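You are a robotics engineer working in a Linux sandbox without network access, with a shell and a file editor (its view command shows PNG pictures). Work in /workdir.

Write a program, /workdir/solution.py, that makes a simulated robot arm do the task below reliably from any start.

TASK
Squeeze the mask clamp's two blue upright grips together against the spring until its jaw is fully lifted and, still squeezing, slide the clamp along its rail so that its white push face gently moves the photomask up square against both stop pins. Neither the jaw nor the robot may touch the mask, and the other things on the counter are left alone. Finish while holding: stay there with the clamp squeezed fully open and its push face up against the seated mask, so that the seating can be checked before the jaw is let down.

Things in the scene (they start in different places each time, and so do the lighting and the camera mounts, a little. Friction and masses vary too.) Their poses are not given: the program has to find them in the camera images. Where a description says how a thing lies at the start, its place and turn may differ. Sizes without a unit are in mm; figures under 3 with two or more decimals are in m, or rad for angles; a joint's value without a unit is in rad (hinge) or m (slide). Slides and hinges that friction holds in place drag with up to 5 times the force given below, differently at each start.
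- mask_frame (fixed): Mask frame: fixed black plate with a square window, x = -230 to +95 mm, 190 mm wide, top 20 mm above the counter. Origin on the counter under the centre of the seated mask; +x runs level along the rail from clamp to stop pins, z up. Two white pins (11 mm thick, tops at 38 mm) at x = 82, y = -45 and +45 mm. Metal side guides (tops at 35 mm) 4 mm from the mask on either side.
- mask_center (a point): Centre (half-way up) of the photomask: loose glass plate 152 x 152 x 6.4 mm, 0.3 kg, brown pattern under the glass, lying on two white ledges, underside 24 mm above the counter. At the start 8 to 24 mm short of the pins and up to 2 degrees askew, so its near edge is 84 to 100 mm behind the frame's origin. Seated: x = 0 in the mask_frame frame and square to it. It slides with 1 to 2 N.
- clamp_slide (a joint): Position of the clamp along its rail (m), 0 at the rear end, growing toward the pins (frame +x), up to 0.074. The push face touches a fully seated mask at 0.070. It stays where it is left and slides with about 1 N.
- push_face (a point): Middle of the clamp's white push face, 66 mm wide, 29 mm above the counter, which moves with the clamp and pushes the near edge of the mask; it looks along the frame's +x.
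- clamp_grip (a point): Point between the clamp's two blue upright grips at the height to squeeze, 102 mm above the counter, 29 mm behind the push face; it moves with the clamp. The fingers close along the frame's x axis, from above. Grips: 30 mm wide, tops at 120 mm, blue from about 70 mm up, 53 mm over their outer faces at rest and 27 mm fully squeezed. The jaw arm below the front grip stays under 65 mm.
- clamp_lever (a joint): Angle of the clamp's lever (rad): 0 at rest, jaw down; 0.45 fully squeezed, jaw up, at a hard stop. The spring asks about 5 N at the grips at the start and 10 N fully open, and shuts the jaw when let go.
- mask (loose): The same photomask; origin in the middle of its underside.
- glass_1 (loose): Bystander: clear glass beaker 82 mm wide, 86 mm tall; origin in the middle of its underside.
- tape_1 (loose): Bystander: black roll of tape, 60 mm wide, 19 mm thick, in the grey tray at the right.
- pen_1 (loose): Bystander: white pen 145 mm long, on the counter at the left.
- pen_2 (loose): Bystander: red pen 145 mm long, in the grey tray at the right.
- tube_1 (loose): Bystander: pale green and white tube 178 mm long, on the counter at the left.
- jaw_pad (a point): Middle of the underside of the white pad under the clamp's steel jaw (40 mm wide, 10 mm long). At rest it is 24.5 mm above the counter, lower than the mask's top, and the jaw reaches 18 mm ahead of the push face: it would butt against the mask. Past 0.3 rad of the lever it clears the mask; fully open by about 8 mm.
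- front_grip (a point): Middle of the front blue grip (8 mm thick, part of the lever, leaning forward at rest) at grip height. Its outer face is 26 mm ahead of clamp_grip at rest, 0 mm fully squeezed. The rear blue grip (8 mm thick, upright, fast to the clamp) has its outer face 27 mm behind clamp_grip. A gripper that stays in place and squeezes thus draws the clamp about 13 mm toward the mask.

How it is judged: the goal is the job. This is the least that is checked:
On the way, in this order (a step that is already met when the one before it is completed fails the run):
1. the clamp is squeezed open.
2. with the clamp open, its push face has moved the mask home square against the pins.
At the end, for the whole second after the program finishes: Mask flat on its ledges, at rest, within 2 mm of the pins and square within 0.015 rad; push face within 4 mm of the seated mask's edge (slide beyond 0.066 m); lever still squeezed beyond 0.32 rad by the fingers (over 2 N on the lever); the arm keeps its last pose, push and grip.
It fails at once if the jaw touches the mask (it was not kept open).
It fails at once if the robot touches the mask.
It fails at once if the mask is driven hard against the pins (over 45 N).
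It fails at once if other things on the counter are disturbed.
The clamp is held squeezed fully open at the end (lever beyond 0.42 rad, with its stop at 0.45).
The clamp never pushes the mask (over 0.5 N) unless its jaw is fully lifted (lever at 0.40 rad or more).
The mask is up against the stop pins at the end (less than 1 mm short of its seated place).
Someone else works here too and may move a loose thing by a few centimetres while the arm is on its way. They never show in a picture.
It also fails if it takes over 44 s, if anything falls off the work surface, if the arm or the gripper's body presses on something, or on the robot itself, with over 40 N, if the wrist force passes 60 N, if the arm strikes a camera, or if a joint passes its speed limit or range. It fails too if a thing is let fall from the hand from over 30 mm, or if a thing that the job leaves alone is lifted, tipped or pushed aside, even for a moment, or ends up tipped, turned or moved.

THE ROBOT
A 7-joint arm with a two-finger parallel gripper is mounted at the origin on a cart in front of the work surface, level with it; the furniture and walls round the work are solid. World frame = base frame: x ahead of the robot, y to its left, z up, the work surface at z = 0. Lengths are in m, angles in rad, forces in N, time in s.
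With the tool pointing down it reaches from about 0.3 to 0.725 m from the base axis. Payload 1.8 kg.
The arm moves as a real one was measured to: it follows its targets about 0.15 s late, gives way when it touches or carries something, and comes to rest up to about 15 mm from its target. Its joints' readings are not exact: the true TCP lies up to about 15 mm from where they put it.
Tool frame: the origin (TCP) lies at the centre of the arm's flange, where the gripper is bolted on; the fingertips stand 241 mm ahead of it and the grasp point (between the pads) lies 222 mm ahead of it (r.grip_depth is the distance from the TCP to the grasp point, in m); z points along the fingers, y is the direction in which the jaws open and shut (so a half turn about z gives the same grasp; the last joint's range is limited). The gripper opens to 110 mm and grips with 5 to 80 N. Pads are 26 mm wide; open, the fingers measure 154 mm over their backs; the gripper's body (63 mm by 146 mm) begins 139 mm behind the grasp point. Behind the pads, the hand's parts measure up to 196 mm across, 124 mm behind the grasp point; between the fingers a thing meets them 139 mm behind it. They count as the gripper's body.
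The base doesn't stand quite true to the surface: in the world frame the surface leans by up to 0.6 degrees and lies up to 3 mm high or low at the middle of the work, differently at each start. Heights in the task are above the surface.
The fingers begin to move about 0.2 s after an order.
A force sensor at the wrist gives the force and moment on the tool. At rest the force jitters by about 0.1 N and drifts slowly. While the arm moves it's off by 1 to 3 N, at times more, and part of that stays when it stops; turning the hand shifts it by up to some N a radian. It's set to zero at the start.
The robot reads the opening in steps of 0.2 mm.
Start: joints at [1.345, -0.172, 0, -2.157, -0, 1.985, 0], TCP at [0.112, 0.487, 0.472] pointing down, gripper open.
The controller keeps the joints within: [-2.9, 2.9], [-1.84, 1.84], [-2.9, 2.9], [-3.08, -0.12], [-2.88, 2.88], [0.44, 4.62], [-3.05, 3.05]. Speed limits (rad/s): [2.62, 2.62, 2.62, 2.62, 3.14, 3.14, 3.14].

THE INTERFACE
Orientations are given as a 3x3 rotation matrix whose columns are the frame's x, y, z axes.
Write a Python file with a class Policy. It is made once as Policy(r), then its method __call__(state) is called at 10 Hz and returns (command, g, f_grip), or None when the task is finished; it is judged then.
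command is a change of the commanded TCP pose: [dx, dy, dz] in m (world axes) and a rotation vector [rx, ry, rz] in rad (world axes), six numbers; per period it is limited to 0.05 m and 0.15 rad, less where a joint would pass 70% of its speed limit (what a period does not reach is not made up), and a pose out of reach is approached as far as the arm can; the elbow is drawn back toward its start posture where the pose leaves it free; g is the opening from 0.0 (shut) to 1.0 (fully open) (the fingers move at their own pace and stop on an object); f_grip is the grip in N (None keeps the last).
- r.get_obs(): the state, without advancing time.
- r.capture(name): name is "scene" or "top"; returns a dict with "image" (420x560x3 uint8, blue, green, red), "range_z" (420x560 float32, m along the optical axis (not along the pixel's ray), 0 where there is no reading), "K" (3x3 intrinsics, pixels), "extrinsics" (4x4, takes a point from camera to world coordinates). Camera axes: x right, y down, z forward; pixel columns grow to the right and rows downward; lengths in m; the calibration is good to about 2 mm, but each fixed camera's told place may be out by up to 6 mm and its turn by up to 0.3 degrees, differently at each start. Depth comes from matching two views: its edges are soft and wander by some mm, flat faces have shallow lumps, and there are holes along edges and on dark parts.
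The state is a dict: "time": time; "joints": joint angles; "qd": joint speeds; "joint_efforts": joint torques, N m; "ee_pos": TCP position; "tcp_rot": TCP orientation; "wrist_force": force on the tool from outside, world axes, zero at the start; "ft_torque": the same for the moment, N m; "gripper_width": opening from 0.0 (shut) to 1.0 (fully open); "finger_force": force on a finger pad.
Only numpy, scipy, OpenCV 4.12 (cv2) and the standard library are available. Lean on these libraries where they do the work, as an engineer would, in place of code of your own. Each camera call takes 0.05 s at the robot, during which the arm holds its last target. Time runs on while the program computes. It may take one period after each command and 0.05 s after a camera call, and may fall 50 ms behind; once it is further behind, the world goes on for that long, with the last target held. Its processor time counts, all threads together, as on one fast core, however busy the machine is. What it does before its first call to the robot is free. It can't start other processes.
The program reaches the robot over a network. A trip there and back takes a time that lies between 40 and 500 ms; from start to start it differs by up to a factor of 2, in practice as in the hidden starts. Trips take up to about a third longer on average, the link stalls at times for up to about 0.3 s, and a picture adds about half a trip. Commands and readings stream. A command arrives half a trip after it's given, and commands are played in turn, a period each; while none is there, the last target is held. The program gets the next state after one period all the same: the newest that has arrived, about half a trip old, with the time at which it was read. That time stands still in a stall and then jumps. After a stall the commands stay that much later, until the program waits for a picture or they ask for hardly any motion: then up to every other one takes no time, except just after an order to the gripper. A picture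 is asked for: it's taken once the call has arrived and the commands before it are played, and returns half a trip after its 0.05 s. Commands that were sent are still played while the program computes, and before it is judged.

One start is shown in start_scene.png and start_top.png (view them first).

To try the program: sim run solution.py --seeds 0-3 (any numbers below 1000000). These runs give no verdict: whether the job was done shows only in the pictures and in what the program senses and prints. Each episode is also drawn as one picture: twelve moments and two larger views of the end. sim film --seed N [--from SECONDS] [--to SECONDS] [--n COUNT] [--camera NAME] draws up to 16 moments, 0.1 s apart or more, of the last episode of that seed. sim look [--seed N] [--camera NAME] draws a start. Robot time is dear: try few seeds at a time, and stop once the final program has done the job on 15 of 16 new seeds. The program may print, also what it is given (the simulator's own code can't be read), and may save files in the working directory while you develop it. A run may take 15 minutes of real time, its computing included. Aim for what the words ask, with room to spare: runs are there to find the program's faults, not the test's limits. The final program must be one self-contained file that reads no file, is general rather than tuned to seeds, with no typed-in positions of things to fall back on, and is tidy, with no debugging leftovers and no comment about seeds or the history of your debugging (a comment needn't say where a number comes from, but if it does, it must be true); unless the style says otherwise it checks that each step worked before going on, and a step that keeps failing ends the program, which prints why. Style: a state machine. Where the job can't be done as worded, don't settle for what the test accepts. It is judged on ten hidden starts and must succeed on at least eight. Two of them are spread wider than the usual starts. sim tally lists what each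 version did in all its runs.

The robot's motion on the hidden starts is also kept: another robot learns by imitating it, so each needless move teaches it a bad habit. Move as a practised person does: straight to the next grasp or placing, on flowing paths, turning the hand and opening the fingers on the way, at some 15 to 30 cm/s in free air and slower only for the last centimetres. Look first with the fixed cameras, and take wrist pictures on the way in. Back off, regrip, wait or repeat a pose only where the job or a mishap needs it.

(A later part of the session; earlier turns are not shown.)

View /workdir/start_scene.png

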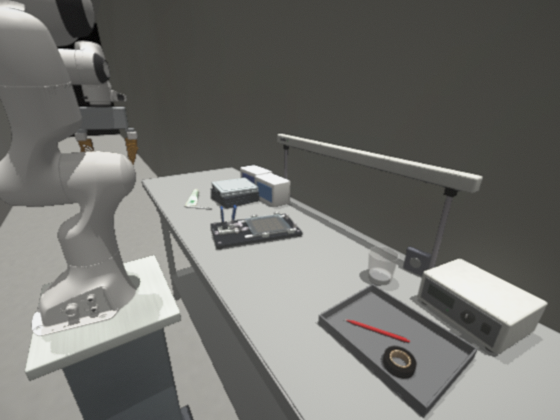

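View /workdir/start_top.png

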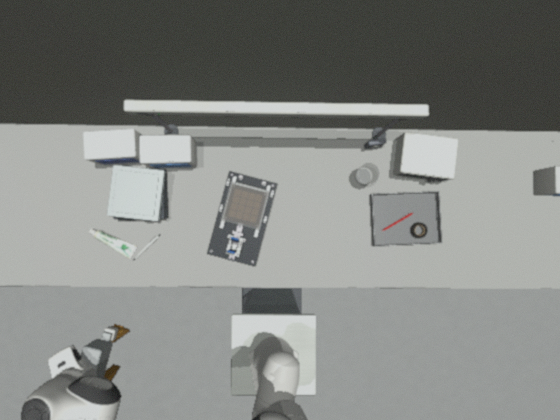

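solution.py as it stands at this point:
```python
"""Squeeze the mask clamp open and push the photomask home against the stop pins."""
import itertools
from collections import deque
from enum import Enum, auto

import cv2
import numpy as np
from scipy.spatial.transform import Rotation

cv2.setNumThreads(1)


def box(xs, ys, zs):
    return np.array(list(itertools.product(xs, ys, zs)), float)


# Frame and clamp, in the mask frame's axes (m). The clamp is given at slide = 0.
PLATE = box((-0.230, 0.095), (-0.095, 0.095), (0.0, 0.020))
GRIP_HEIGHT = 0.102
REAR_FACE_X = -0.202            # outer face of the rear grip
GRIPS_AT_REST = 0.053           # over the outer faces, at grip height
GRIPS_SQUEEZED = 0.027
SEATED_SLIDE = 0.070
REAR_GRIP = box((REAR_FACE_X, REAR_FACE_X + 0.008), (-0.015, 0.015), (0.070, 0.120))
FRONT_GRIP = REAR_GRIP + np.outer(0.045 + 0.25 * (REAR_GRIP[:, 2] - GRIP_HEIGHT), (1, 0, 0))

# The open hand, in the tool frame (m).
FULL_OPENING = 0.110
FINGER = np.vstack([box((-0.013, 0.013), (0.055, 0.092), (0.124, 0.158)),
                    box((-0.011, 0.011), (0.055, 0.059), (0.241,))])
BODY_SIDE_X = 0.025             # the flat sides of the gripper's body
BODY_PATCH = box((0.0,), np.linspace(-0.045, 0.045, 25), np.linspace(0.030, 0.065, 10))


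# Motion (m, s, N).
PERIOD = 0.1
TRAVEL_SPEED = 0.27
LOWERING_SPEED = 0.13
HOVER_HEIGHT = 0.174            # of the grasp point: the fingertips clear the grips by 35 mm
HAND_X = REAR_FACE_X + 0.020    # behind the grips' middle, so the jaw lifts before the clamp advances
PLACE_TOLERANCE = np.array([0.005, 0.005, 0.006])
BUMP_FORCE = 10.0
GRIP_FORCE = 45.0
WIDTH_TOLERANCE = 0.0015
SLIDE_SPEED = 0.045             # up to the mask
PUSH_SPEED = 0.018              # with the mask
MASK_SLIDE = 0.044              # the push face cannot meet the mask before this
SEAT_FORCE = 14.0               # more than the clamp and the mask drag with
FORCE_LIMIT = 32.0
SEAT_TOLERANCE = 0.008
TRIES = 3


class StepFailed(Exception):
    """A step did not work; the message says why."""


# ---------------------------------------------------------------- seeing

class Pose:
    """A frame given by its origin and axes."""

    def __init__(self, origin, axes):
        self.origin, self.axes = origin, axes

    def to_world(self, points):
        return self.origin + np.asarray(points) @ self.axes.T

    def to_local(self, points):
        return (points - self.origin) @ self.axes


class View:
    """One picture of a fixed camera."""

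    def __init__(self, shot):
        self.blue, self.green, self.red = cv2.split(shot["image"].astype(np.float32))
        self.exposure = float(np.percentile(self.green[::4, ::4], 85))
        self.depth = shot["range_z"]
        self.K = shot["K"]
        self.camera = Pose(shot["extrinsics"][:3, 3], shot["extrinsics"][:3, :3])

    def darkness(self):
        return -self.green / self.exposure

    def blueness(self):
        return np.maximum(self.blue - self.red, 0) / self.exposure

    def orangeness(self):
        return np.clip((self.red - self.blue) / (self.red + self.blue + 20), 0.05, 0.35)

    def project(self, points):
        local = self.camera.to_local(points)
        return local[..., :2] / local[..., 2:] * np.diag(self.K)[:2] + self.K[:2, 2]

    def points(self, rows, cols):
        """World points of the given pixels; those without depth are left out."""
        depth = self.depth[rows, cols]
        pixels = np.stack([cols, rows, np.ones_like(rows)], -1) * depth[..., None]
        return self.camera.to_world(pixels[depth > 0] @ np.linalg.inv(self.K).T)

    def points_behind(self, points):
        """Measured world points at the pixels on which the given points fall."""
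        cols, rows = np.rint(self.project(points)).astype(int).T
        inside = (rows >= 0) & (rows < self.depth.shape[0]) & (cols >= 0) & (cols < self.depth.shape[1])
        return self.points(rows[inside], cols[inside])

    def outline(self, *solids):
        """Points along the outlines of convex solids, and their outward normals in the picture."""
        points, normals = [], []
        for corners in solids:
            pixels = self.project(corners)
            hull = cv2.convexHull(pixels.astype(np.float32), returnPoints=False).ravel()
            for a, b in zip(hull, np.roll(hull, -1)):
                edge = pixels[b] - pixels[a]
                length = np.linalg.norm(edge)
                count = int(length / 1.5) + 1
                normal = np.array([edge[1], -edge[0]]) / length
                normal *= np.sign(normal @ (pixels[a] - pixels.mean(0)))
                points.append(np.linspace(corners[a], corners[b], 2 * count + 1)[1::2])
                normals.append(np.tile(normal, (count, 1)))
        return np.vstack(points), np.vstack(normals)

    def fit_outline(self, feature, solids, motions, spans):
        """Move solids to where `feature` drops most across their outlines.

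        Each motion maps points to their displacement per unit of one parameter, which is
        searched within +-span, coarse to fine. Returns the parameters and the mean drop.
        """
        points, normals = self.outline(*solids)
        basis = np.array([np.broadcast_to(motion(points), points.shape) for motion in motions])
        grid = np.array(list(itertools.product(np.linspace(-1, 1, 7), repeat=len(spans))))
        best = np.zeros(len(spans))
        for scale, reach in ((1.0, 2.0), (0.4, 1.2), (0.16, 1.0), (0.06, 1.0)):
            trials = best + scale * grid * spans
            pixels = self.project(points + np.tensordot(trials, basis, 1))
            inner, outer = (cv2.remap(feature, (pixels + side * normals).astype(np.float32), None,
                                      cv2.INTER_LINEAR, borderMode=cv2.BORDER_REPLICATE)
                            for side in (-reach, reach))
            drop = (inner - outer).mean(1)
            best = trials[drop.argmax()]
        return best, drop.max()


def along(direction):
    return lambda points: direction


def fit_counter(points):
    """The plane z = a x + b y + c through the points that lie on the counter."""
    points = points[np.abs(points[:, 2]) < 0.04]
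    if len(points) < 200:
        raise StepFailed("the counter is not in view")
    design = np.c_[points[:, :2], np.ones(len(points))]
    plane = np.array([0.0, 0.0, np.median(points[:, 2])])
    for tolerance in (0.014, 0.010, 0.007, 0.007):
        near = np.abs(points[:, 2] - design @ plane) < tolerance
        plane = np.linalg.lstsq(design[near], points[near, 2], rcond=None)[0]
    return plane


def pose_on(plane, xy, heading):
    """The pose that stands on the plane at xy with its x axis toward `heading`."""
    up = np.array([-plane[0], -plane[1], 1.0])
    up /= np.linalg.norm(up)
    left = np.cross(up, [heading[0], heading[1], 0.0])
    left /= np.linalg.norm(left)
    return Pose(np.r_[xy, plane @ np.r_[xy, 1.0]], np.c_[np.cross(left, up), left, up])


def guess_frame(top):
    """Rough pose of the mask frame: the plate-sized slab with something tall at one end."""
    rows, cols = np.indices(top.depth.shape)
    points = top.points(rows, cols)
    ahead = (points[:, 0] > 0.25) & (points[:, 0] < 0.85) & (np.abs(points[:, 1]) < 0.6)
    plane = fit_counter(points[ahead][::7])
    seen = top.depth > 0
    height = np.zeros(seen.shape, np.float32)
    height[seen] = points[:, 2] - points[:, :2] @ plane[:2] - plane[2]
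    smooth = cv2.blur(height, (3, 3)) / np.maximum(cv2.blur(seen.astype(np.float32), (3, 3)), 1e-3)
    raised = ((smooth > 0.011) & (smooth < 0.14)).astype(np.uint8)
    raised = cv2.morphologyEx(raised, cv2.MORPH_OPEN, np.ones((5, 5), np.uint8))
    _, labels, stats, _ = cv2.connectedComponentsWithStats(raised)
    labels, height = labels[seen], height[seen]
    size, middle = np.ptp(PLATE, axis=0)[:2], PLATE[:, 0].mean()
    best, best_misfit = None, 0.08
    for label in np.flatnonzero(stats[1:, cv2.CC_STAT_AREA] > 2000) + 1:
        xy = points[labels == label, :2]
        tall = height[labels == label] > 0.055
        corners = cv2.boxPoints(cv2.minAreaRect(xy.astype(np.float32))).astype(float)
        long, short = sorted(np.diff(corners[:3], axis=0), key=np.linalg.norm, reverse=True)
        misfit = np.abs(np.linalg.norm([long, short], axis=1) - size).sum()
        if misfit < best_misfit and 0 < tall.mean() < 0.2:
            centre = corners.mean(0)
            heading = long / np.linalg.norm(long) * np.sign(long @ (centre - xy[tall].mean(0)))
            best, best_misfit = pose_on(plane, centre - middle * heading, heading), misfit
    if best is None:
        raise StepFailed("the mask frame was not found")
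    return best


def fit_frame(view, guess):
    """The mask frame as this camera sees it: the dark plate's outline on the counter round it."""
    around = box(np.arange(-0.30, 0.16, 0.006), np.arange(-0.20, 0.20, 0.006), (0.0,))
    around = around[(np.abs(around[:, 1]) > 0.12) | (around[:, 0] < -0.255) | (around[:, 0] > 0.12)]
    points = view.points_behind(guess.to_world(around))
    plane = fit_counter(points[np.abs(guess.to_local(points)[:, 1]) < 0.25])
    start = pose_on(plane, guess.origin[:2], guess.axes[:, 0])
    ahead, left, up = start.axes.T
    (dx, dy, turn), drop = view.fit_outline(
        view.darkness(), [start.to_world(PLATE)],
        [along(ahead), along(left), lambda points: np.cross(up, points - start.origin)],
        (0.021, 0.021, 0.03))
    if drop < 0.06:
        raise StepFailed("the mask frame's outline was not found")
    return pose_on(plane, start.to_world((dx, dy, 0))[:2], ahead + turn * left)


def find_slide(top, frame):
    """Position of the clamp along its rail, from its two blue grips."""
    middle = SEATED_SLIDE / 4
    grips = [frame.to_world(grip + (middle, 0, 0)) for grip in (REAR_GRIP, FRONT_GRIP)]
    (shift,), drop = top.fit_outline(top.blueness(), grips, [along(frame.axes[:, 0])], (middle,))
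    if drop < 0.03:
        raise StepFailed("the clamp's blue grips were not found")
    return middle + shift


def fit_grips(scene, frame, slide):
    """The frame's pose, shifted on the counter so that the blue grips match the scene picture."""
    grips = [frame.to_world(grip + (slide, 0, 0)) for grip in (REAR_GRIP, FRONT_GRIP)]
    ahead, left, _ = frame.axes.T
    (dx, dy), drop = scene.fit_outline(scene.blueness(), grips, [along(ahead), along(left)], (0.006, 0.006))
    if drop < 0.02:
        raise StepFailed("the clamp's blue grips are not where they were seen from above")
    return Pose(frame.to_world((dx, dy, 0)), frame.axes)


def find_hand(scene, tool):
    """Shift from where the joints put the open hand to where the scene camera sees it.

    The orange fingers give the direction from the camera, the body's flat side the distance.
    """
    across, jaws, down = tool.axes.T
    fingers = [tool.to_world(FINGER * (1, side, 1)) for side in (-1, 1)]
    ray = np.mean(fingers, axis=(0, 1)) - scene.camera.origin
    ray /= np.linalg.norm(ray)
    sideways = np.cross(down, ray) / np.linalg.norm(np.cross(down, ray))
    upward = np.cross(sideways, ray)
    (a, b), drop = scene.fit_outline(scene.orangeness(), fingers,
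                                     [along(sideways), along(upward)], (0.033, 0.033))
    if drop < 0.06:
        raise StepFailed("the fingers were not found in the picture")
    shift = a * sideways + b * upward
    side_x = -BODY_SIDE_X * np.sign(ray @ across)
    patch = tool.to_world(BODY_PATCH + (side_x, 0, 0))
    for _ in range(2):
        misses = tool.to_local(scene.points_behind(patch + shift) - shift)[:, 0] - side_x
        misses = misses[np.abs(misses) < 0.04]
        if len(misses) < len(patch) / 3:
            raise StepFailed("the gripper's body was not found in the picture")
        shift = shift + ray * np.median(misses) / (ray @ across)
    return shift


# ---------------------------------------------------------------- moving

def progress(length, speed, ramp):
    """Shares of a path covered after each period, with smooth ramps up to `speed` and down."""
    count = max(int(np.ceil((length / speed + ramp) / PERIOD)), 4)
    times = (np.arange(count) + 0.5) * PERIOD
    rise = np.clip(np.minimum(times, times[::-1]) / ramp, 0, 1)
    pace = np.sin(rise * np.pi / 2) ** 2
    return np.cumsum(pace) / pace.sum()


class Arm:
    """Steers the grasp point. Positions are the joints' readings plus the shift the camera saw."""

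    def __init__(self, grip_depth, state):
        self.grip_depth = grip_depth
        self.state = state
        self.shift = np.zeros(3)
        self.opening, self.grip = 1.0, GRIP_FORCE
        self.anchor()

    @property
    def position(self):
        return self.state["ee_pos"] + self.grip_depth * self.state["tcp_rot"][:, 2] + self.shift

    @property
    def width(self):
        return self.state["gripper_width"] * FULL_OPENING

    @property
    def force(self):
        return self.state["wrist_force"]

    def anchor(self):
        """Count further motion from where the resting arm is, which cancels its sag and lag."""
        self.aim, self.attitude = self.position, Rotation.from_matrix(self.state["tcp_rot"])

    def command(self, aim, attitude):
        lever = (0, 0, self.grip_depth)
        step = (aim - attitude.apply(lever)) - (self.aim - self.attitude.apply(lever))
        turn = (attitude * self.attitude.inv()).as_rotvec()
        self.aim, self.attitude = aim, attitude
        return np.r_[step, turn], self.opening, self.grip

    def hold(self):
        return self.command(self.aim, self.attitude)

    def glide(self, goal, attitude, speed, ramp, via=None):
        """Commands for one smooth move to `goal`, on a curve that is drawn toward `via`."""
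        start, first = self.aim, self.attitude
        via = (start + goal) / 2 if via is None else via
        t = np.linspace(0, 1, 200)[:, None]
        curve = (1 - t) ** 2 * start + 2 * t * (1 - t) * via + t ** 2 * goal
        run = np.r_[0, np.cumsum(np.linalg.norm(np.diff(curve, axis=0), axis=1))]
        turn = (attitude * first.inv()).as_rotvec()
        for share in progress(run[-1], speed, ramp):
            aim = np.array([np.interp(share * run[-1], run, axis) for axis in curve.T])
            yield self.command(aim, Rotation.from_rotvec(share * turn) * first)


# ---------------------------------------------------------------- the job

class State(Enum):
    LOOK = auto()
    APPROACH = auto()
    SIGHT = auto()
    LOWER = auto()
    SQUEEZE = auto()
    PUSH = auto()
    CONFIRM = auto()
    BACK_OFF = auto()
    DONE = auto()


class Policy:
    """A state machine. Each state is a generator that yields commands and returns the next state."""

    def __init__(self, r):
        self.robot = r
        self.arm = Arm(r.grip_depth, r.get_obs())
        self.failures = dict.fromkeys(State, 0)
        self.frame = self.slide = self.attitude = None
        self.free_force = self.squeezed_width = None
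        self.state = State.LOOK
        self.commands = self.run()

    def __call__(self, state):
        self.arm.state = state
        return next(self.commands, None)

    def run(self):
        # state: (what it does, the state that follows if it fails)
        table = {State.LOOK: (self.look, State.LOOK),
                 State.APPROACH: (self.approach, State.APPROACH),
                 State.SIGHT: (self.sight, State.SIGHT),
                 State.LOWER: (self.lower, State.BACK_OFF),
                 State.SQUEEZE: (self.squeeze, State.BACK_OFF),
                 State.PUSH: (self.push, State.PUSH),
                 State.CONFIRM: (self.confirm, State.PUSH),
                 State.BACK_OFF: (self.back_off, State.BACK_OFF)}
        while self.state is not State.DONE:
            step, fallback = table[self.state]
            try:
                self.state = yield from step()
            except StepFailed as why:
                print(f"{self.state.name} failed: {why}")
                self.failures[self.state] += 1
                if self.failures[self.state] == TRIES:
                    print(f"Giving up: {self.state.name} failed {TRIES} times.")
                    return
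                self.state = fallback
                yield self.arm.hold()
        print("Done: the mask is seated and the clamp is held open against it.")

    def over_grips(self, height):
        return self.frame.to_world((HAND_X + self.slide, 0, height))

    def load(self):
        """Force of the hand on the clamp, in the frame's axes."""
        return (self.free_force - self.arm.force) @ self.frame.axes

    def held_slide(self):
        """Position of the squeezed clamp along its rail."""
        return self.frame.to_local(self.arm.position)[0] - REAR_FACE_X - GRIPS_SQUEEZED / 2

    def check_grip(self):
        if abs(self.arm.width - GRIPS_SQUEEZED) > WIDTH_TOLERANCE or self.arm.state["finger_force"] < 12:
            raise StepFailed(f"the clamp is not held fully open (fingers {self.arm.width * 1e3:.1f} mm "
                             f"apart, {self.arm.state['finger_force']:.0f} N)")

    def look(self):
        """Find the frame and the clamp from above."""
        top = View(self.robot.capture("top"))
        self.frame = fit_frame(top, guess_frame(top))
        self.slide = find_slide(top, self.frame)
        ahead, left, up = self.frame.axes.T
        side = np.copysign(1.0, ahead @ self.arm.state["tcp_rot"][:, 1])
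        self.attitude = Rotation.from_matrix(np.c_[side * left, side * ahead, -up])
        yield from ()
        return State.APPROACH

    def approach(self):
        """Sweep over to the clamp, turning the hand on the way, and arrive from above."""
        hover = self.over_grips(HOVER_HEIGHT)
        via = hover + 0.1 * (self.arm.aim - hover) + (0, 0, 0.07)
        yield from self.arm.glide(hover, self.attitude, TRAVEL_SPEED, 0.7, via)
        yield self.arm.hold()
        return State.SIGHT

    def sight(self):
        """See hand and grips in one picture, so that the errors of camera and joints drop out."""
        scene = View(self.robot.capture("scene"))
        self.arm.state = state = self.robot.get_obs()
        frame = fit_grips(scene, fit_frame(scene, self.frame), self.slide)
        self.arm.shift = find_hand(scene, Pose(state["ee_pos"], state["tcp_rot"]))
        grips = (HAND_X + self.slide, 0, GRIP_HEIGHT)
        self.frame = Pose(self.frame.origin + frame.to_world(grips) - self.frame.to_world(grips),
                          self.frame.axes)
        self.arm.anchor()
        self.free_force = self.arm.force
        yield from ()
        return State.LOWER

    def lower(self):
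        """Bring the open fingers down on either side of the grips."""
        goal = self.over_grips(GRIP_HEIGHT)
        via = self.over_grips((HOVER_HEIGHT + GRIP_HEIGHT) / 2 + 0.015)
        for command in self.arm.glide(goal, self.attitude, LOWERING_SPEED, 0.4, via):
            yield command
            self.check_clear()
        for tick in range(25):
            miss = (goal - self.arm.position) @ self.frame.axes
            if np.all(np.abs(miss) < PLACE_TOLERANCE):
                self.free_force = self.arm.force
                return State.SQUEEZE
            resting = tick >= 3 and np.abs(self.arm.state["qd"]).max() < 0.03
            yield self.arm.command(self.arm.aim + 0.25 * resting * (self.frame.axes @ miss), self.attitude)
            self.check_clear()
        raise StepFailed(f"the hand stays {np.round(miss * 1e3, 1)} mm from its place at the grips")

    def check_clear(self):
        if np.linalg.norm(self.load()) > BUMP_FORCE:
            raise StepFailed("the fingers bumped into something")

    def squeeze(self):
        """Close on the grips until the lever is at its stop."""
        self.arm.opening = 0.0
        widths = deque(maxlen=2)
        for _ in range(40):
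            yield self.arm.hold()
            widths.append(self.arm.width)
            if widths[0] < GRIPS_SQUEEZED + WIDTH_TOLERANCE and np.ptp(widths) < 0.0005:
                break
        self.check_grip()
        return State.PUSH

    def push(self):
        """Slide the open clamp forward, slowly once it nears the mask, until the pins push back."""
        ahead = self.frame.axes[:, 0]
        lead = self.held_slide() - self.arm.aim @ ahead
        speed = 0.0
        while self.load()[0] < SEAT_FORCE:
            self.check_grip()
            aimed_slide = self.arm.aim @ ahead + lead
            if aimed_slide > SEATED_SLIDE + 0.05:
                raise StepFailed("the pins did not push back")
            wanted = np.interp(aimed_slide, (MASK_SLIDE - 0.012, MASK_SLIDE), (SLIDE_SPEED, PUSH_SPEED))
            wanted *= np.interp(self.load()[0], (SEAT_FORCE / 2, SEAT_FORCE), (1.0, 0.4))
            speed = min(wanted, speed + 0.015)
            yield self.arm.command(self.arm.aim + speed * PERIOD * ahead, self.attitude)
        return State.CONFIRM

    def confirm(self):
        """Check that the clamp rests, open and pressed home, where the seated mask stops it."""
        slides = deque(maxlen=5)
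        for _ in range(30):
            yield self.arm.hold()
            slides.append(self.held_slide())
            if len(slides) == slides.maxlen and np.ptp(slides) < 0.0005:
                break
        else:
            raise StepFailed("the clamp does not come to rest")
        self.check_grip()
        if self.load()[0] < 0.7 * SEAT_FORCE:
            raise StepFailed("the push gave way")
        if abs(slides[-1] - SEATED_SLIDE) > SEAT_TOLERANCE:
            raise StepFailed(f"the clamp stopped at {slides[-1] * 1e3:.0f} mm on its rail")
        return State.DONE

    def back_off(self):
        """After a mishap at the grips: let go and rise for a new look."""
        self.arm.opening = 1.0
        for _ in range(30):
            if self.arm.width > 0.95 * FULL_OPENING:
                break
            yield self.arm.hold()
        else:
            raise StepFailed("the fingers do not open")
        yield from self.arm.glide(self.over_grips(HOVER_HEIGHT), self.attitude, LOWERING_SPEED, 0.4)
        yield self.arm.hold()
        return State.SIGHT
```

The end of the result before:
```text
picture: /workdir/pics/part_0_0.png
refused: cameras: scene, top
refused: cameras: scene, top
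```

```bash
cd /workdir; cat > ev.py <<'E'
import pickle,sys,glob
from solution import *
np.set_printoptions(formatter={'float':lambda x:'%5.1f'%x},linewidth=220)
def avg(shots):
    s=dict(shots[0]);s['image']=np.mean([x['image'] for x in shots],0).astype(np.float32);return s
def ortho(shot,F,xs,ys,z):
    X,Y=np.meshgrid(xs,ys,indexing='ij')
    return cv2.remap(shot['image'].astype(np.float32),View(shot).project(F.to_world(np.stack([X,Y,0*X+z],-1))).astype(np.float32),None,cv2.INTER_CUBIC)
def edges(shot,F,y0,y1,lo,hi,sign):
    xs=np.arange(lo,hi,.00025);im=ortho(shot,F,xs,np.arange(y0,y1,.001),.024).mean(1);p=im[:,2]-im[:,0]
    from scipy.ndimage import gaussian_filter1d as g
    return xs[(sign*g(p,10,order=1,mode='nearest')).argmax()]*1e3
ims=[]
for f in sys.argv[1:]:
    d=pickle.load(open(f,'rb'));t0=d['shots'][0][1];top=View(t0);F=fit_frame(top,guess_frame(top));t1=avg(d['end']['top']);s1=avg(d['end']['scene'])
    far0=edges(t0,F,-.045,.045,.02,.064,-1);near0=edges(t0,F,-.045,.045,-.095,-.055,1);half=(far0-near0)/2
    far1=[edges(t1,F,a,a+.025,.045,.068,-1) for a in(-.05,.025)]
    L=d['log'];P=[l for l in L if l['state']=='PUSH'];e=L[-1];sq=[l for l in L if l['state']=='SQUEEZE'][-1]
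    done=[l['t'] for l in L if l['state']=='DONE']
    v=[(b['pos'][0]-a['pos'][0])/(b['t']-a['t']) for a,b in zip(P,P[1:]) if b['t']>a['t'] and b['pos'][0]+.1885>.048]
    print(f[5:-4],'o',F.origin[:2]*1e3,'yaw %5.1f'%np.degrees(np.arctan2(F.axes[1,0],F.axes[0,0])),'s0 %4.1f'%(d['slide']*1e3),'mask0 %5.1f half %.1f'%((far0+near0)/2,half),'far edge end',np.array(far1),
      '| sq',(sq['pos']+[.1885,0,0])*1e3,'end slide %.1f'%(e['pos'][0]*1e3+188.5),'F',e['load'],'w %.1f-%.1f'%(min(l['w'] for l in P)*1e3,max(l['w'] for l in P)*1e3),'ffmin %.0f'%min(l['ff'] for l in P),'vmax %.0f'%(max(v)*1e3),'T',done[:1])
    xs,ys=np.arange(.11,-.03,-.0007),np.arange(.105,-.105,-.0007)
    G=Pose(*d['frame']);u,w=View(s1).project(G.to_world([-.09,0,.07])).astype(int)
    ims.append(np.vstack([ortho(t0,F,xs,ys,.028)[:120,:300],ortho(t1,F,xs,ys,.028)[:120,:300],cv2.resize(s1['image'][w-25:w+25,u-28:u+22],(300,300),interpolation=cv2.INTER_CUBIC)]))
while len(ims)%6 and len(ims)>6: ims.append(0*ims[0])
im=np.vstack([np.hstack(ims[i:i+6]) for i in range(0,len(ims),6)])
cv2.imwrite('a.png',cv2.resize(np.clip(im,0,255).astype(np.uint8),None,fx=2,fy=2) if len(ims)<4 else np.clip(im,0,255).astype(np.uint8))
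E
python3 ev.py runs/*
```

View /workdir/a.png

```text
r_5024_1241 o [634.4 -97.7] yaw -22.4 s0  5.5 mask0 -11.1 half 53.4 far edge end [ 53.5  54.3] | sq [ 15.4  -0.4 104.1] end slide 73.4 F [ 15.1   1.8  -7.0] w 25.8-26.4 ffmin 43 vmax 21 T [9.7417]
r_5135_1220 o [696.6 141.5] yaw  20.6 s0  5.2 mask0 -18.4 half 53.6 far edge end [ 54.3  54.0] | sq [ 16.3  -0.7 101.4] end slide 74.8 F [ 15.4   1.5  -3.3] w 26.7-27.3 ffmin 43 vmax 22 T [9.825]
```

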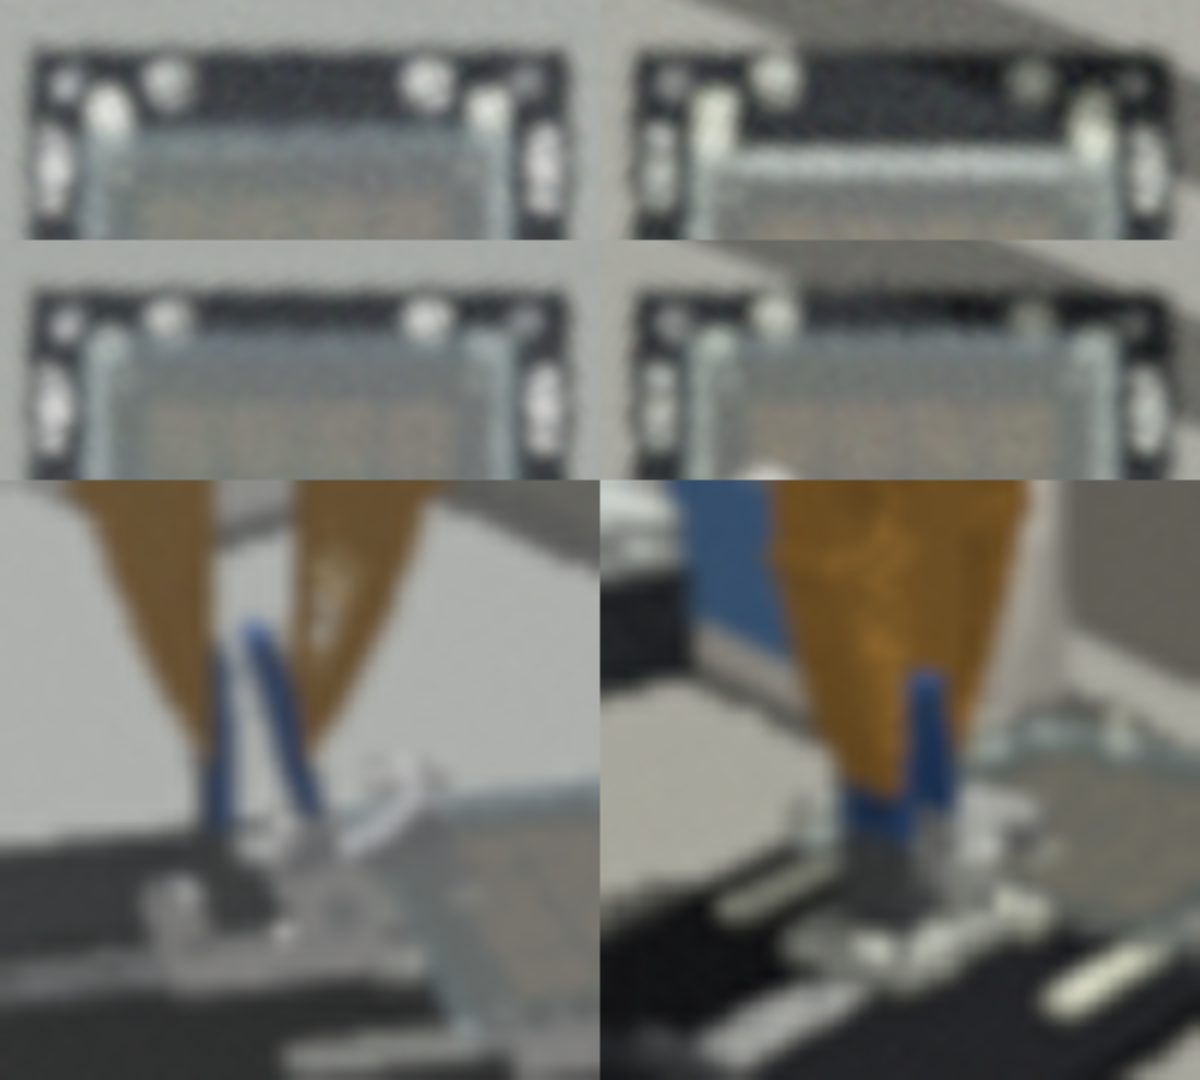

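```bash
cd /workdir; python3 - <<'E'
s=open('solution.py').read()
def rep(a,b):
    global s
    assert s.count(a)==1,a
    s=s.replace(a,b)
def between(a,b,new):
    global s
    i=s.index(a);j=s.index(b,i) if b else len(s)
    s=s[:i]+new+s[j:]
rep('''"""Squeeze the mask clamp open and push the photomask home against the stop pins."""''',
'''"""Squeeze the mask clamp open and push the photomask home against the stop pins.

LOOK -> APPROACH -> SIGHT -> LOWER -> SQUEEZE -> PUSH -> CONFIRM -> DONE

The top camera finds the frame and the clamp. Just above the clamp, one scene picture shows
hand and grips together and corrects the aim. The push ends on the wrist force.
"""''')
rep("GRIPS_AT_REST = 0.053           # over the outer faces, at grip height\nGRIPS_SQUEEZED = 0.027\n","GRIPS_SQUEEZED = 0.027          # over the outer faces\n")
rep("FRONT_GRIP = REAR_GRIP + np.outer(0.045 + 0.25 * (REAR_GRIP[:, 2] - GRIP_HEIGHT), (1, 0, 0))",
    "FRONT_LEAN = 0.25               # of the front grip at rest\nFRONT_GRIP = REAR_GRIP + np.outer(0.045 + FRONT_LEAN * (REAR_GRIP[:, 2] - GRIP_HEIGHT), (1, 0, 0))")
between("GRIP_FORCE =","TRIES =",'''GRIP_FORCE = 50.0
LEVER_STOP_FORCE = 25.0         # well above the spring: a finger that carries this has the lever at its stop
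WIDTH_TOLERANCE = 0.003         # the squeezed front grip leans, so the width varies with the hand's height
SLIDE_SPEED = 0.045             # up to the mask
PUSH_SPEED = 0.018              # with the mask
MASK_SLIDE = 0.044              # the push face cannot meet the mask before this
SEAT_FORCES = (13.0, 18.0, 23.0)  # per try; more than the clamp and the mask drag with
SEAT_TOLERANCE = 0.009
''')
between("def guess_frame","def fit_frame",'''def guess_frame(top):
    """Rough pose of the mask frame: the plate-sized low slab with the tall clamp at one end."""
    cell = 0.006
    xs, ys = np.arange(0.1, 1.1, cell), np.arange(-0.5, 0.5, cell)
    grid = box(xs, ys, (PLATE[:, 2].max(),))
    points = top.points_behind(grid)
    plane = fit_counter(points[::3])
    heights = points[:, 2] - points[:, :2] @ plane[:2] - plane[2]
    edges = [np.append(axis, axis[-1] + cell) - cell / 2 for axis in (xs, ys)]
    votes = np.where((heights > 0.010) & (heights < 0.050), 1.0, -1.0)
    slab = np.sign(np.histogram2d(*points[:, :2].T, edges, weights=votes)[0]).astype(np.float32)

    size = np.ptp(PLATE, axis=0)[:2]
    window = np.rint(size[::-1] / cell / 2).astype(int) * 2 + 1
    rim = window + 8
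    middle = (np.array(slab.shape[::-1]) - 1) / 2
    best_match, centre, heading = 0.0, None, None
    for angle in range(0, 180, 3):
        turn = cv2.getRotationMatrix2D(middle, angle, 1.0)
        turned = cv2.warpAffine(slab, turn, slab.shape[::-1], borderValue=-1.0)
        inside, with_rim = (cv2.boxFilter(turned, -1, tuple(w), normalize=False) for w in (window, rim))
        match = inside / window.prod() - (with_rim - inside) / (rim.prod() - window.prod())
        _, peak, _, where = cv2.minMaxLoc(match)
        if peak > best_match:
            back = cv2.invertAffineTransform(turn)
            best_match = peak
            centre = (xs[0], ys[0]) + cell * (back @ (*where, 1.0))[::-1]
            heading = back[::-1, 1]
    if best_match < 1.0:
        raise StepFailed("the mask frame was not found")

    local = pose_on(plane, centre, heading).to_local(points)
    tall = local[(np.abs(local[:, 0]) < size[0] / 2) & (np.abs(local[:, 1]) < 0.04) & (heights > 0.05)]
    if len(tall) < 3:
        raise StepFailed("the clamp was not found on the frame")
    heading = -np.sign(np.median(tall[:, 0])) * heading
    return pose_on(plane, centre - PLATE[:, 0].mean() * heading, heading)


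''')
between("    def points(self, rows","    def outline",'''    def points_behind(self, points):
        """Measured world points at the pixels on which the given points fall, where there is depth."""
        pixels = np.rint(self.project(points)).astype(int)
        pixels = pixels[np.all((pixels >= 0) & (pixels < self.depth.shape[::-1]), axis=1)]
        depth = self.depth[pixels[:, 1], pixels[:, 0]]
        rays = np.c_[pixels, np.ones(len(pixels))] @ np.linalg.inv(self.K).T
        return self.camera.to_world((rays * depth[:, None])[depth > 0])

''')
rep("    return np.array(list(itertools.product(xs, ys, zs)), float)",'''    """All combinations of the given coordinates, as points."""
    return np.stack(np.meshgrid(xs, ys, zs, indexing="ij"), -1).reshape(-1, 3).astype(float)''')
rep("        grid = np.array(list(itertools.product(np.linspace(-1, 1, 7), repeat=len(spans))))","        grid = np.array(list(itertools.product(np.linspace(-1, 1, 7), repeat=len(spans))))")
rep("(0.021, 0.021, 0.03))","(0.021, 0.021, 0.045))")
rep("def find_slide(top, frame)","def find_slide(view, frame)");rep("top.fit_outline(top.blueness()","view.fit_outline(view.blueness()")
rep('''    @property
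    def force(self):
        return self.state["wrist_force"]
''','''    @property
    def force(self):
        return self.state["wrist_force"]
''')
rep('''    def glide(self''','''    def hold_until(self, settled, reading, count, periods):
        """Hold still until the last `count` fresh readings satisfy `settled`; tell whether they did."""
        readings, read_at = deque(maxlen=count), None
        for _ in range(periods):
            yield self.hold()
            if self.state["time"] != read_at:
                read_at = self.state["time"]
                readings.append(reading())
                if len(readings) == count and settled(readings):
                    return True
        return False

    def glide(self''')
between("class Policy",None,'''class Policy:
    """A state machine. A state gives the next state; one that moves the arm yields its commands first."""

    def __init__(self, r):
        self.robot = r
        self.arm = Arm(r.grip_depth, r.get_obs())
        self.failures = dict.fromkeys(State, 0)
        self.frame = self.slide = self.attitude = self.free_force = None
        self.sighted = False
        self.state = State.LOOK
        self.commands = self.run()

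    def __call__(self, state):
        self.arm.state = state
        return next(self.commands, None)

    def run(self):
        # State: (what it does, the state that follows if it fails).
        # Once the push has begun the fingers never let go: the jaw would drop on the mask.
        table = {State.LOOK: (self.look, State.LOOK),
                 State.APPROACH: (self.approach, State.APPROACH),
                 State.SIGHT: (self.sight, State.SIGHT),
                 State.LOWER: (self.lower, State.BACK_OFF),
                 State.SQUEEZE: (self.squeeze, State.BACK_OFF),
                 State.PUSH: (self.push, State.PUSH),
                 State.CONFIRM: (self.confirm, State.PUSH),
                 State.BACK_OFF: (self.back_off, State.BACK_OFF)}
        while self.state is not State.DONE:
            step, fallback = table[self.state]
            try:
                outcome = step()
                self.state = outcome if isinstance(outcome, State) else (yield from outcome)
            except StepFailed as why:
                print(f"{self.state.name} failed: {why}")
                self.failures[self.state] += 1
                if self.failures[self.state] == TRIES:
                    print(f"Giving up: {self.state.name} failed {TRIES} times.")
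                    return
                self.state = fallback
                for _ in range(3):
                    yield self.arm.hold()
        print("Done: the mask is seated and the clamp is held open against it.")

    # ---- measures and checks

    def over_grips(self, height):
        return self.frame.to_world((HAND_X + self.slide, 0, height))

    def load(self):
        """Force of the hand on the clamp, in the frame's axes."""
        return (self.free_force - self.arm.force) @ self.frame.axes

    def slide_at(self, grasp_point):
        """Position of the squeezed clamp along its rail for this grasp point."""
        return self.frame.to_local(grasp_point)[0] - REAR_FACE_X - GRIPS_SQUEEZED / 2

    def seat_force(self):
        return SEAT_FORCES[self.failures[State.CONFIRM]]

    def check_clear(self):
        if np.linalg.norm(self.load()) > BUMP_FORCE:
            raise StepFailed("the fingers bumped into something")

    def check_grip(self):
        width, force = self.arm.width, self.arm.state["finger_force"]
        if abs(width - GRIPS_SQUEEZED) > WIDTH_TOLERANCE or force < LEVER_STOP_FORCE:
            raise StepFailed(f"the clamp is not held fully open ({width * 1e3:.1f} mm, {force:.0f} N)")

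    # ---- states

    def look(self):
        """Find the frame and the clamp from above."""
        top = View(self.robot.capture("top"))
        self.frame = fit_frame(top, guess_frame(top))
        self.slide = find_slide(top, self.frame)
        ahead, left, up = self.frame.axes.T
        side = np.copysign(1.0, ahead @ self.arm.state["tcp_rot"][:, 1])
        self.attitude = Rotation.from_matrix(np.c_[side * left, side * ahead, -up])
        return State.APPROACH

    def approach(self):
        """Sweep over to the clamp, turning the hand on the way, and arrive from above."""
        hover = self.over_grips(HOVER_HEIGHT)
        via = hover + 0.1 * (self.arm.aim - hover) + (0, 0, 0.07)
        yield from self.arm.glide(hover, self.attitude, TRAVEL_SPEED, 0.7, via)
        yield self.arm.hold()
        return State.SIGHT

    def sight(self):
        """See hand and grips in one picture, so that the errors of cameras and joints drop out."""
        scene = View(self.robot.capture("scene"))
        self.arm.state = state = self.robot.get_obs()
        if np.linalg.norm(self.arm.position - self.over_grips(HOVER_HEIGHT)) > 0.04:
            raise StepFailed("the hand has not arrived above the clamp")
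        if np.abs(state["qd"]).max() > SIGHTING_SPEED:
            raise StepFailed("the hand was still moving in the picture")
        self.arm.shift = find_hand(scene, Pose(state["ee_pos"], state["tcp_rot"]))
        if self.sighted:
            self.slide = find_slide(scene, self.frame)
        else:
            seen = fit_grips(scene, fit_frame(scene, self.frame), self.slide)
            offset = seen.to_world((HAND_X + self.slide, 0, GRIP_HEIGHT)) - self.over_grips(GRIP_HEIGHT)
            self.frame = Pose(self.frame.origin + offset, self.frame.axes)
            self.sighted = True
        self.arm.anchor()
        self.free_force = self.arm.force
        return State.LOWER

    def lower(self):
        """Bring the open fingers down on either side of the grips."""
        goal = self.over_grips(GRIP_HEIGHT)
        via = self.over_grips(max(self.frame.to_local(self.arm.aim)[2] - 0.015, GRIP_HEIGHT + 0.04))
        for command in self.arm.glide(goal, self.attitude, LOWERING_SPEED, 0.4, via):
            yield command
            self.check_clear()
        for period in range(30):
            miss = goal - self.arm.position
            if np.all(np.abs(miss @ self.frame.axes) < PLACE_TOLERANCE):
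                self.free_force = self.arm.force
                return State.SQUEEZE
            resting = period >= 5 and np.abs(self.arm.state["qd"]).max() < RESTING_SPEED
            trim = np.clip(0.2 * miss, -0.0015, 0.0015) if resting else 0.0
            yield self.arm.command(self.arm.aim + trim, self.attitude)
            self.check_clear()
        raise StepFailed(f"the hand stays {np.linalg.norm(miss) * 1e3:.0f} mm from its place at the grips")

    def squeeze(self):
        """Close on the grips until the lever is at its stop."""
        self.arm.opening = 0.0
        yield from self.arm.hold_until(
            lambda widths: max(widths) < GRIPS_SQUEEZED + WIDTH_TOLERANCE and np.ptp(widths) < 0.0005,
            lambda: self.arm.width, count=2, periods=25)
        self.check_grip()
        return State.PUSH

    def push(self):
        """Slide the open clamp forward, slowly once it nears the mask, until the pins push back."""
        ahead, enough, speed = self.frame.axes[:, 0], self.seat_force(), 0.0
        while self.load()[0] < enough:
            self.check_grip()
            aimed = self.slide_at(self.arm.aim)
            if aimed > SEATED_SLIDE + PUSH_OVERRUN:
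                raise StepFailed("the pins did not push back")
            wanted = np.interp(aimed, (MASK_SLIDE - 0.012, MASK_SLIDE), (SLIDE_SPEED, PUSH_SPEED))
            wanted *= np.interp(self.load()[0], (enough / 2, enough), (1.0, 0.5))
            speed = min(wanted, speed + SLIDE_SPEED / 3)
            yield self.arm.command(self.arm.aim + speed * PERIOD * ahead, self.attitude)
        return State.CONFIRM

    def confirm(self):
        """Check that the clamp rests, open and pressed home, where the seated mask stops it."""
        rests = yield from self.arm.hold_until(
            lambda slides: np.ptp(slides) < 0.0005,
            lambda: self.slide_at(self.arm.position), count=5, periods=30)
        if not rests:
            raise StepFailed("the clamp does not come to rest")
        self.check_grip()
        if self.load()[0] < 0.8 * self.seat_force():
            raise StepFailed("the push gave way")
        slide = self.slide_at(self.arm.position)
        if abs(slide - SEATED_SLIDE) > SEAT_TOLERANCE:
            raise StepFailed(f"the clamp stopped at {slide * 1e3:.0f} mm on its rail")
        return State.DONE

    def back_off(self):
        """After a mishap at the grips: let go and rise for a new look."""
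        self.arm.opening = 1.0
        opened = yield from self.arm.hold_until(
            lambda widths: min(widths) > 0.95 * FULL_OPENING, lambda: self.arm.width, count=1, periods=25)
        if not opened:
            raise StepFailed("the fingers do not open")
        rise = HOVER_HEIGHT - self.frame.to_local(self.arm.aim)[2]
        yield from self.arm.glide(self.arm.aim + (0, 0, rise), self.attitude, LOWERING_SPEED, 0.4)
        yield self.arm.hold()
        return State.SIGHT
''')
rep("SEAT_TOLERANCE = 0.009\n","SEAT_TOLERANCE = 0.009\nPUSH_OVERRUN = 0.045            # how far the yielding arm's target may pass the seated place\n")
rep("BUMP_FORCE = 10.0","RESTING_SPEED = 0.03            # of the joints, rad/s\nSIGHTING_SPEED = 0.15           # of the joints, rad/s\nBUMP_FORCE = 10.0")
open('solution.py','w').write(s)
E
cat > off.py <<'E'
import pickle,glob,time,solution
from solution import *
np.set_printoptions(formatter={'float':lambda x:'%5.1f'%x},linewidth=220)
drops=[];_f=View.fit_outline
def ff(*a):
    r=_f(*a);drops.append(r[1]);return r
View.fit_outline=ff
import sys
for f in sys.argv[1:]:
    d=pickle.load(open(f,'rb'));drops.clear()
    ts,ss,ob=(d['top'][0],d['scene'][0],None) if 'top' in d else (d['top0'],d['scene1'],d['obs1']) if 'top0' in d else (d['shots'][0][1],d['shots'][-1][1],d['obs'][-1])
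    t=time.process_time();top=View(ts);g=guess_frame(top);F=fit_frame(top,g);s=find_slide(top,F);t1=time.process_time()-t
    t=time.process_time();sc=View(ss);P=fit_frame(sc,F);G=fit_grips(sc,P,s);h=find_hand(sc,Pose(ob['ee_pos'],ob['tcp_rot'])) if ob else np.zeros(3);t2=time.process_time()-t
    print(f[5:16],'guess err',F.to_local(g.origin)[:2]*1e3,'%5.1f'%np.degrees(g.axes[:,0]@F.axes[:,1]),'s %4.1f'%(s*1e3),'scene',F.to_local(G.to_world([-.18,0,.1]))*1e3-[-180,0,100],'grip-plate',P.to_local(G.origin)[:2]*1e3,'hand',h@F.axes*1e3,'drops',' '.join('%.2f'%x for x in drops),'t %.2f %.2f'%(t1,t2),'qd %.2f'%(abs(ob['qd']).max() if ob else 0))
E
python3 off.py data/*.pkl runs/*
```

```text
g0_27708.pk guess err [ -0.7  -2.1]   1.3 s  5.5 scene [ -2.7  -8.4  10.9] grip-plate [ -0.2  -1.1] hand [  0.0   0.0   0.0] drops 0.36 0.25 0.33 0.17 t 0.09 0.02 qd 0.00
g1_43506.pk guess err [ -4.2  -3.4]  -0.9 s  7.6 scene [ -5.5   0.9   1.4] grip-plate [ -4.8  -3.3] hand [  0.0   0.0   0.0] drops 0.26 0.25 0.40 0.15 t 0.04 0.01 qd 0.00
g2_43847.pk guess err [ -1.2   3.1]   0.9 s  3.5 scene [ -8.2   7.2  -7.5] grip-plate [  0.0   7.9] hand [  0.0   0.0   0.0] drops 0.35 0.17 0.35 0.20 t 0.04 0.01 qd 0.00
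g3_44240.pk guess err [  2.1  -2.4]   0.5 s  5.5 scene [  3.7  -8.7   4.9] grip-plate [ -4.1  -4.3] hand [  0.0   0.0   0.0] drops 0.37 0.24 0.36 0.14 t 0.04 0.01 qd 0.00
g4_45767.pk guess err [ -0.7  -1.5]  -1.5 s  8.7 scene [ -0.1  -3.7   9.6] grip-plate [  0.9  -1.6] hand [  0.0   0.0   0.0] drops 0.37 0.23 0.34 0.17 t 0.04 0.01 qd 0.00
g5_51955.pk guess err [ -1.7   0.0]  -0.3 s  6.9 scene [ -3.1  -0.4   6.3] grip-plate [ -1.3  -3.4] hand [  0.0   0.0   0.0] drops 0.27 0.15 0.32 0.12 t 0.04 0.01 qd 0.00
g6_51997.pk guess err [  2.0   3.8]   1.0 s  0.3 scene [  2.0   5.8   3.9] grip-plate [  1.4   0.6] hand [  0.0   0.0   0.0] drops 0.34 0.24 0.39 0.21 t 0.04 0.01 qd 0.00
g7_52474.pk guess err [ -1.7  -0.3]  -2.4 s  8.4 scene [ -1.7   2.9  -5.9] grip-plate [ -0.9  -3.3] hand [  0.0   0.0   0.0] drops 0.33 0.23 0.39 0.13 t 0.04 0.01 qd 0.00
h_621_423.p guess err [ -4.2  -3.4]  -0.9 s  7.6 scene [ -5.5   1.0   1.0] grip-plate [ -5.4  -3.6] hand [ -5.7   6.6  -4.6] drops 0.26 0.25 0.36 0.11 0.18 t 0.04 0.02 qd 0.02
h_621_545.p guess err [ -1.2   3.1]   0.9 s  3.5 scene [ -8.3   6.9  -7.5] grip-plate [ -0.7   6.2] hand [-11.9   8.6  -7.1] drops 0.35 0.17 0.32 0.20 0.20 t 0.04 0.01 qd 0.01
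h_633_398.p guess err [ -0.7  -2.1]   1.3 s  5.5 scene [ -2.7  -7.6  10.9] grip-plate [  0.5  -4.7] hand [ -5.5   0.8  -0.7] drops 0.36 0.25 0.25 0.16 0.14 t 0.04 0.01 qd 0.00
h_699_639.p guess err [  2.1  -2.4]   0.5 s  5.5 scene [  3.4  -8.7   4.9] grip-plate [ -4.6  -4.8] hand [  1.7   8.6  -6.5] drops 0.37 0.24 0.34 0.14 0.20 t 0.03 0.01 qd 0.01
r_5024_1241 guess err [ -0.7  -2.1]   1.3 s  5.5 scene [ -2.7  -7.4  11.1] grip-plate [  0.3  -3.9] hand [ -5.5   0.2  -1.0] drops 0.36 0.25 0.26 0.14 0.14 t 0.04 0.01 qd 0.18
r_5135_1220 guess err [  2.1  -2.4]   0.5 s  5.5 scene [  3.0  -9.3   5.2] grip-plate [ -5.0  -5.1] hand [ -0.0   7.8  -6.6] drops 0.37 0.24 0.34 0.14 0.20 t 0.04 0.01 qd 0.15
```

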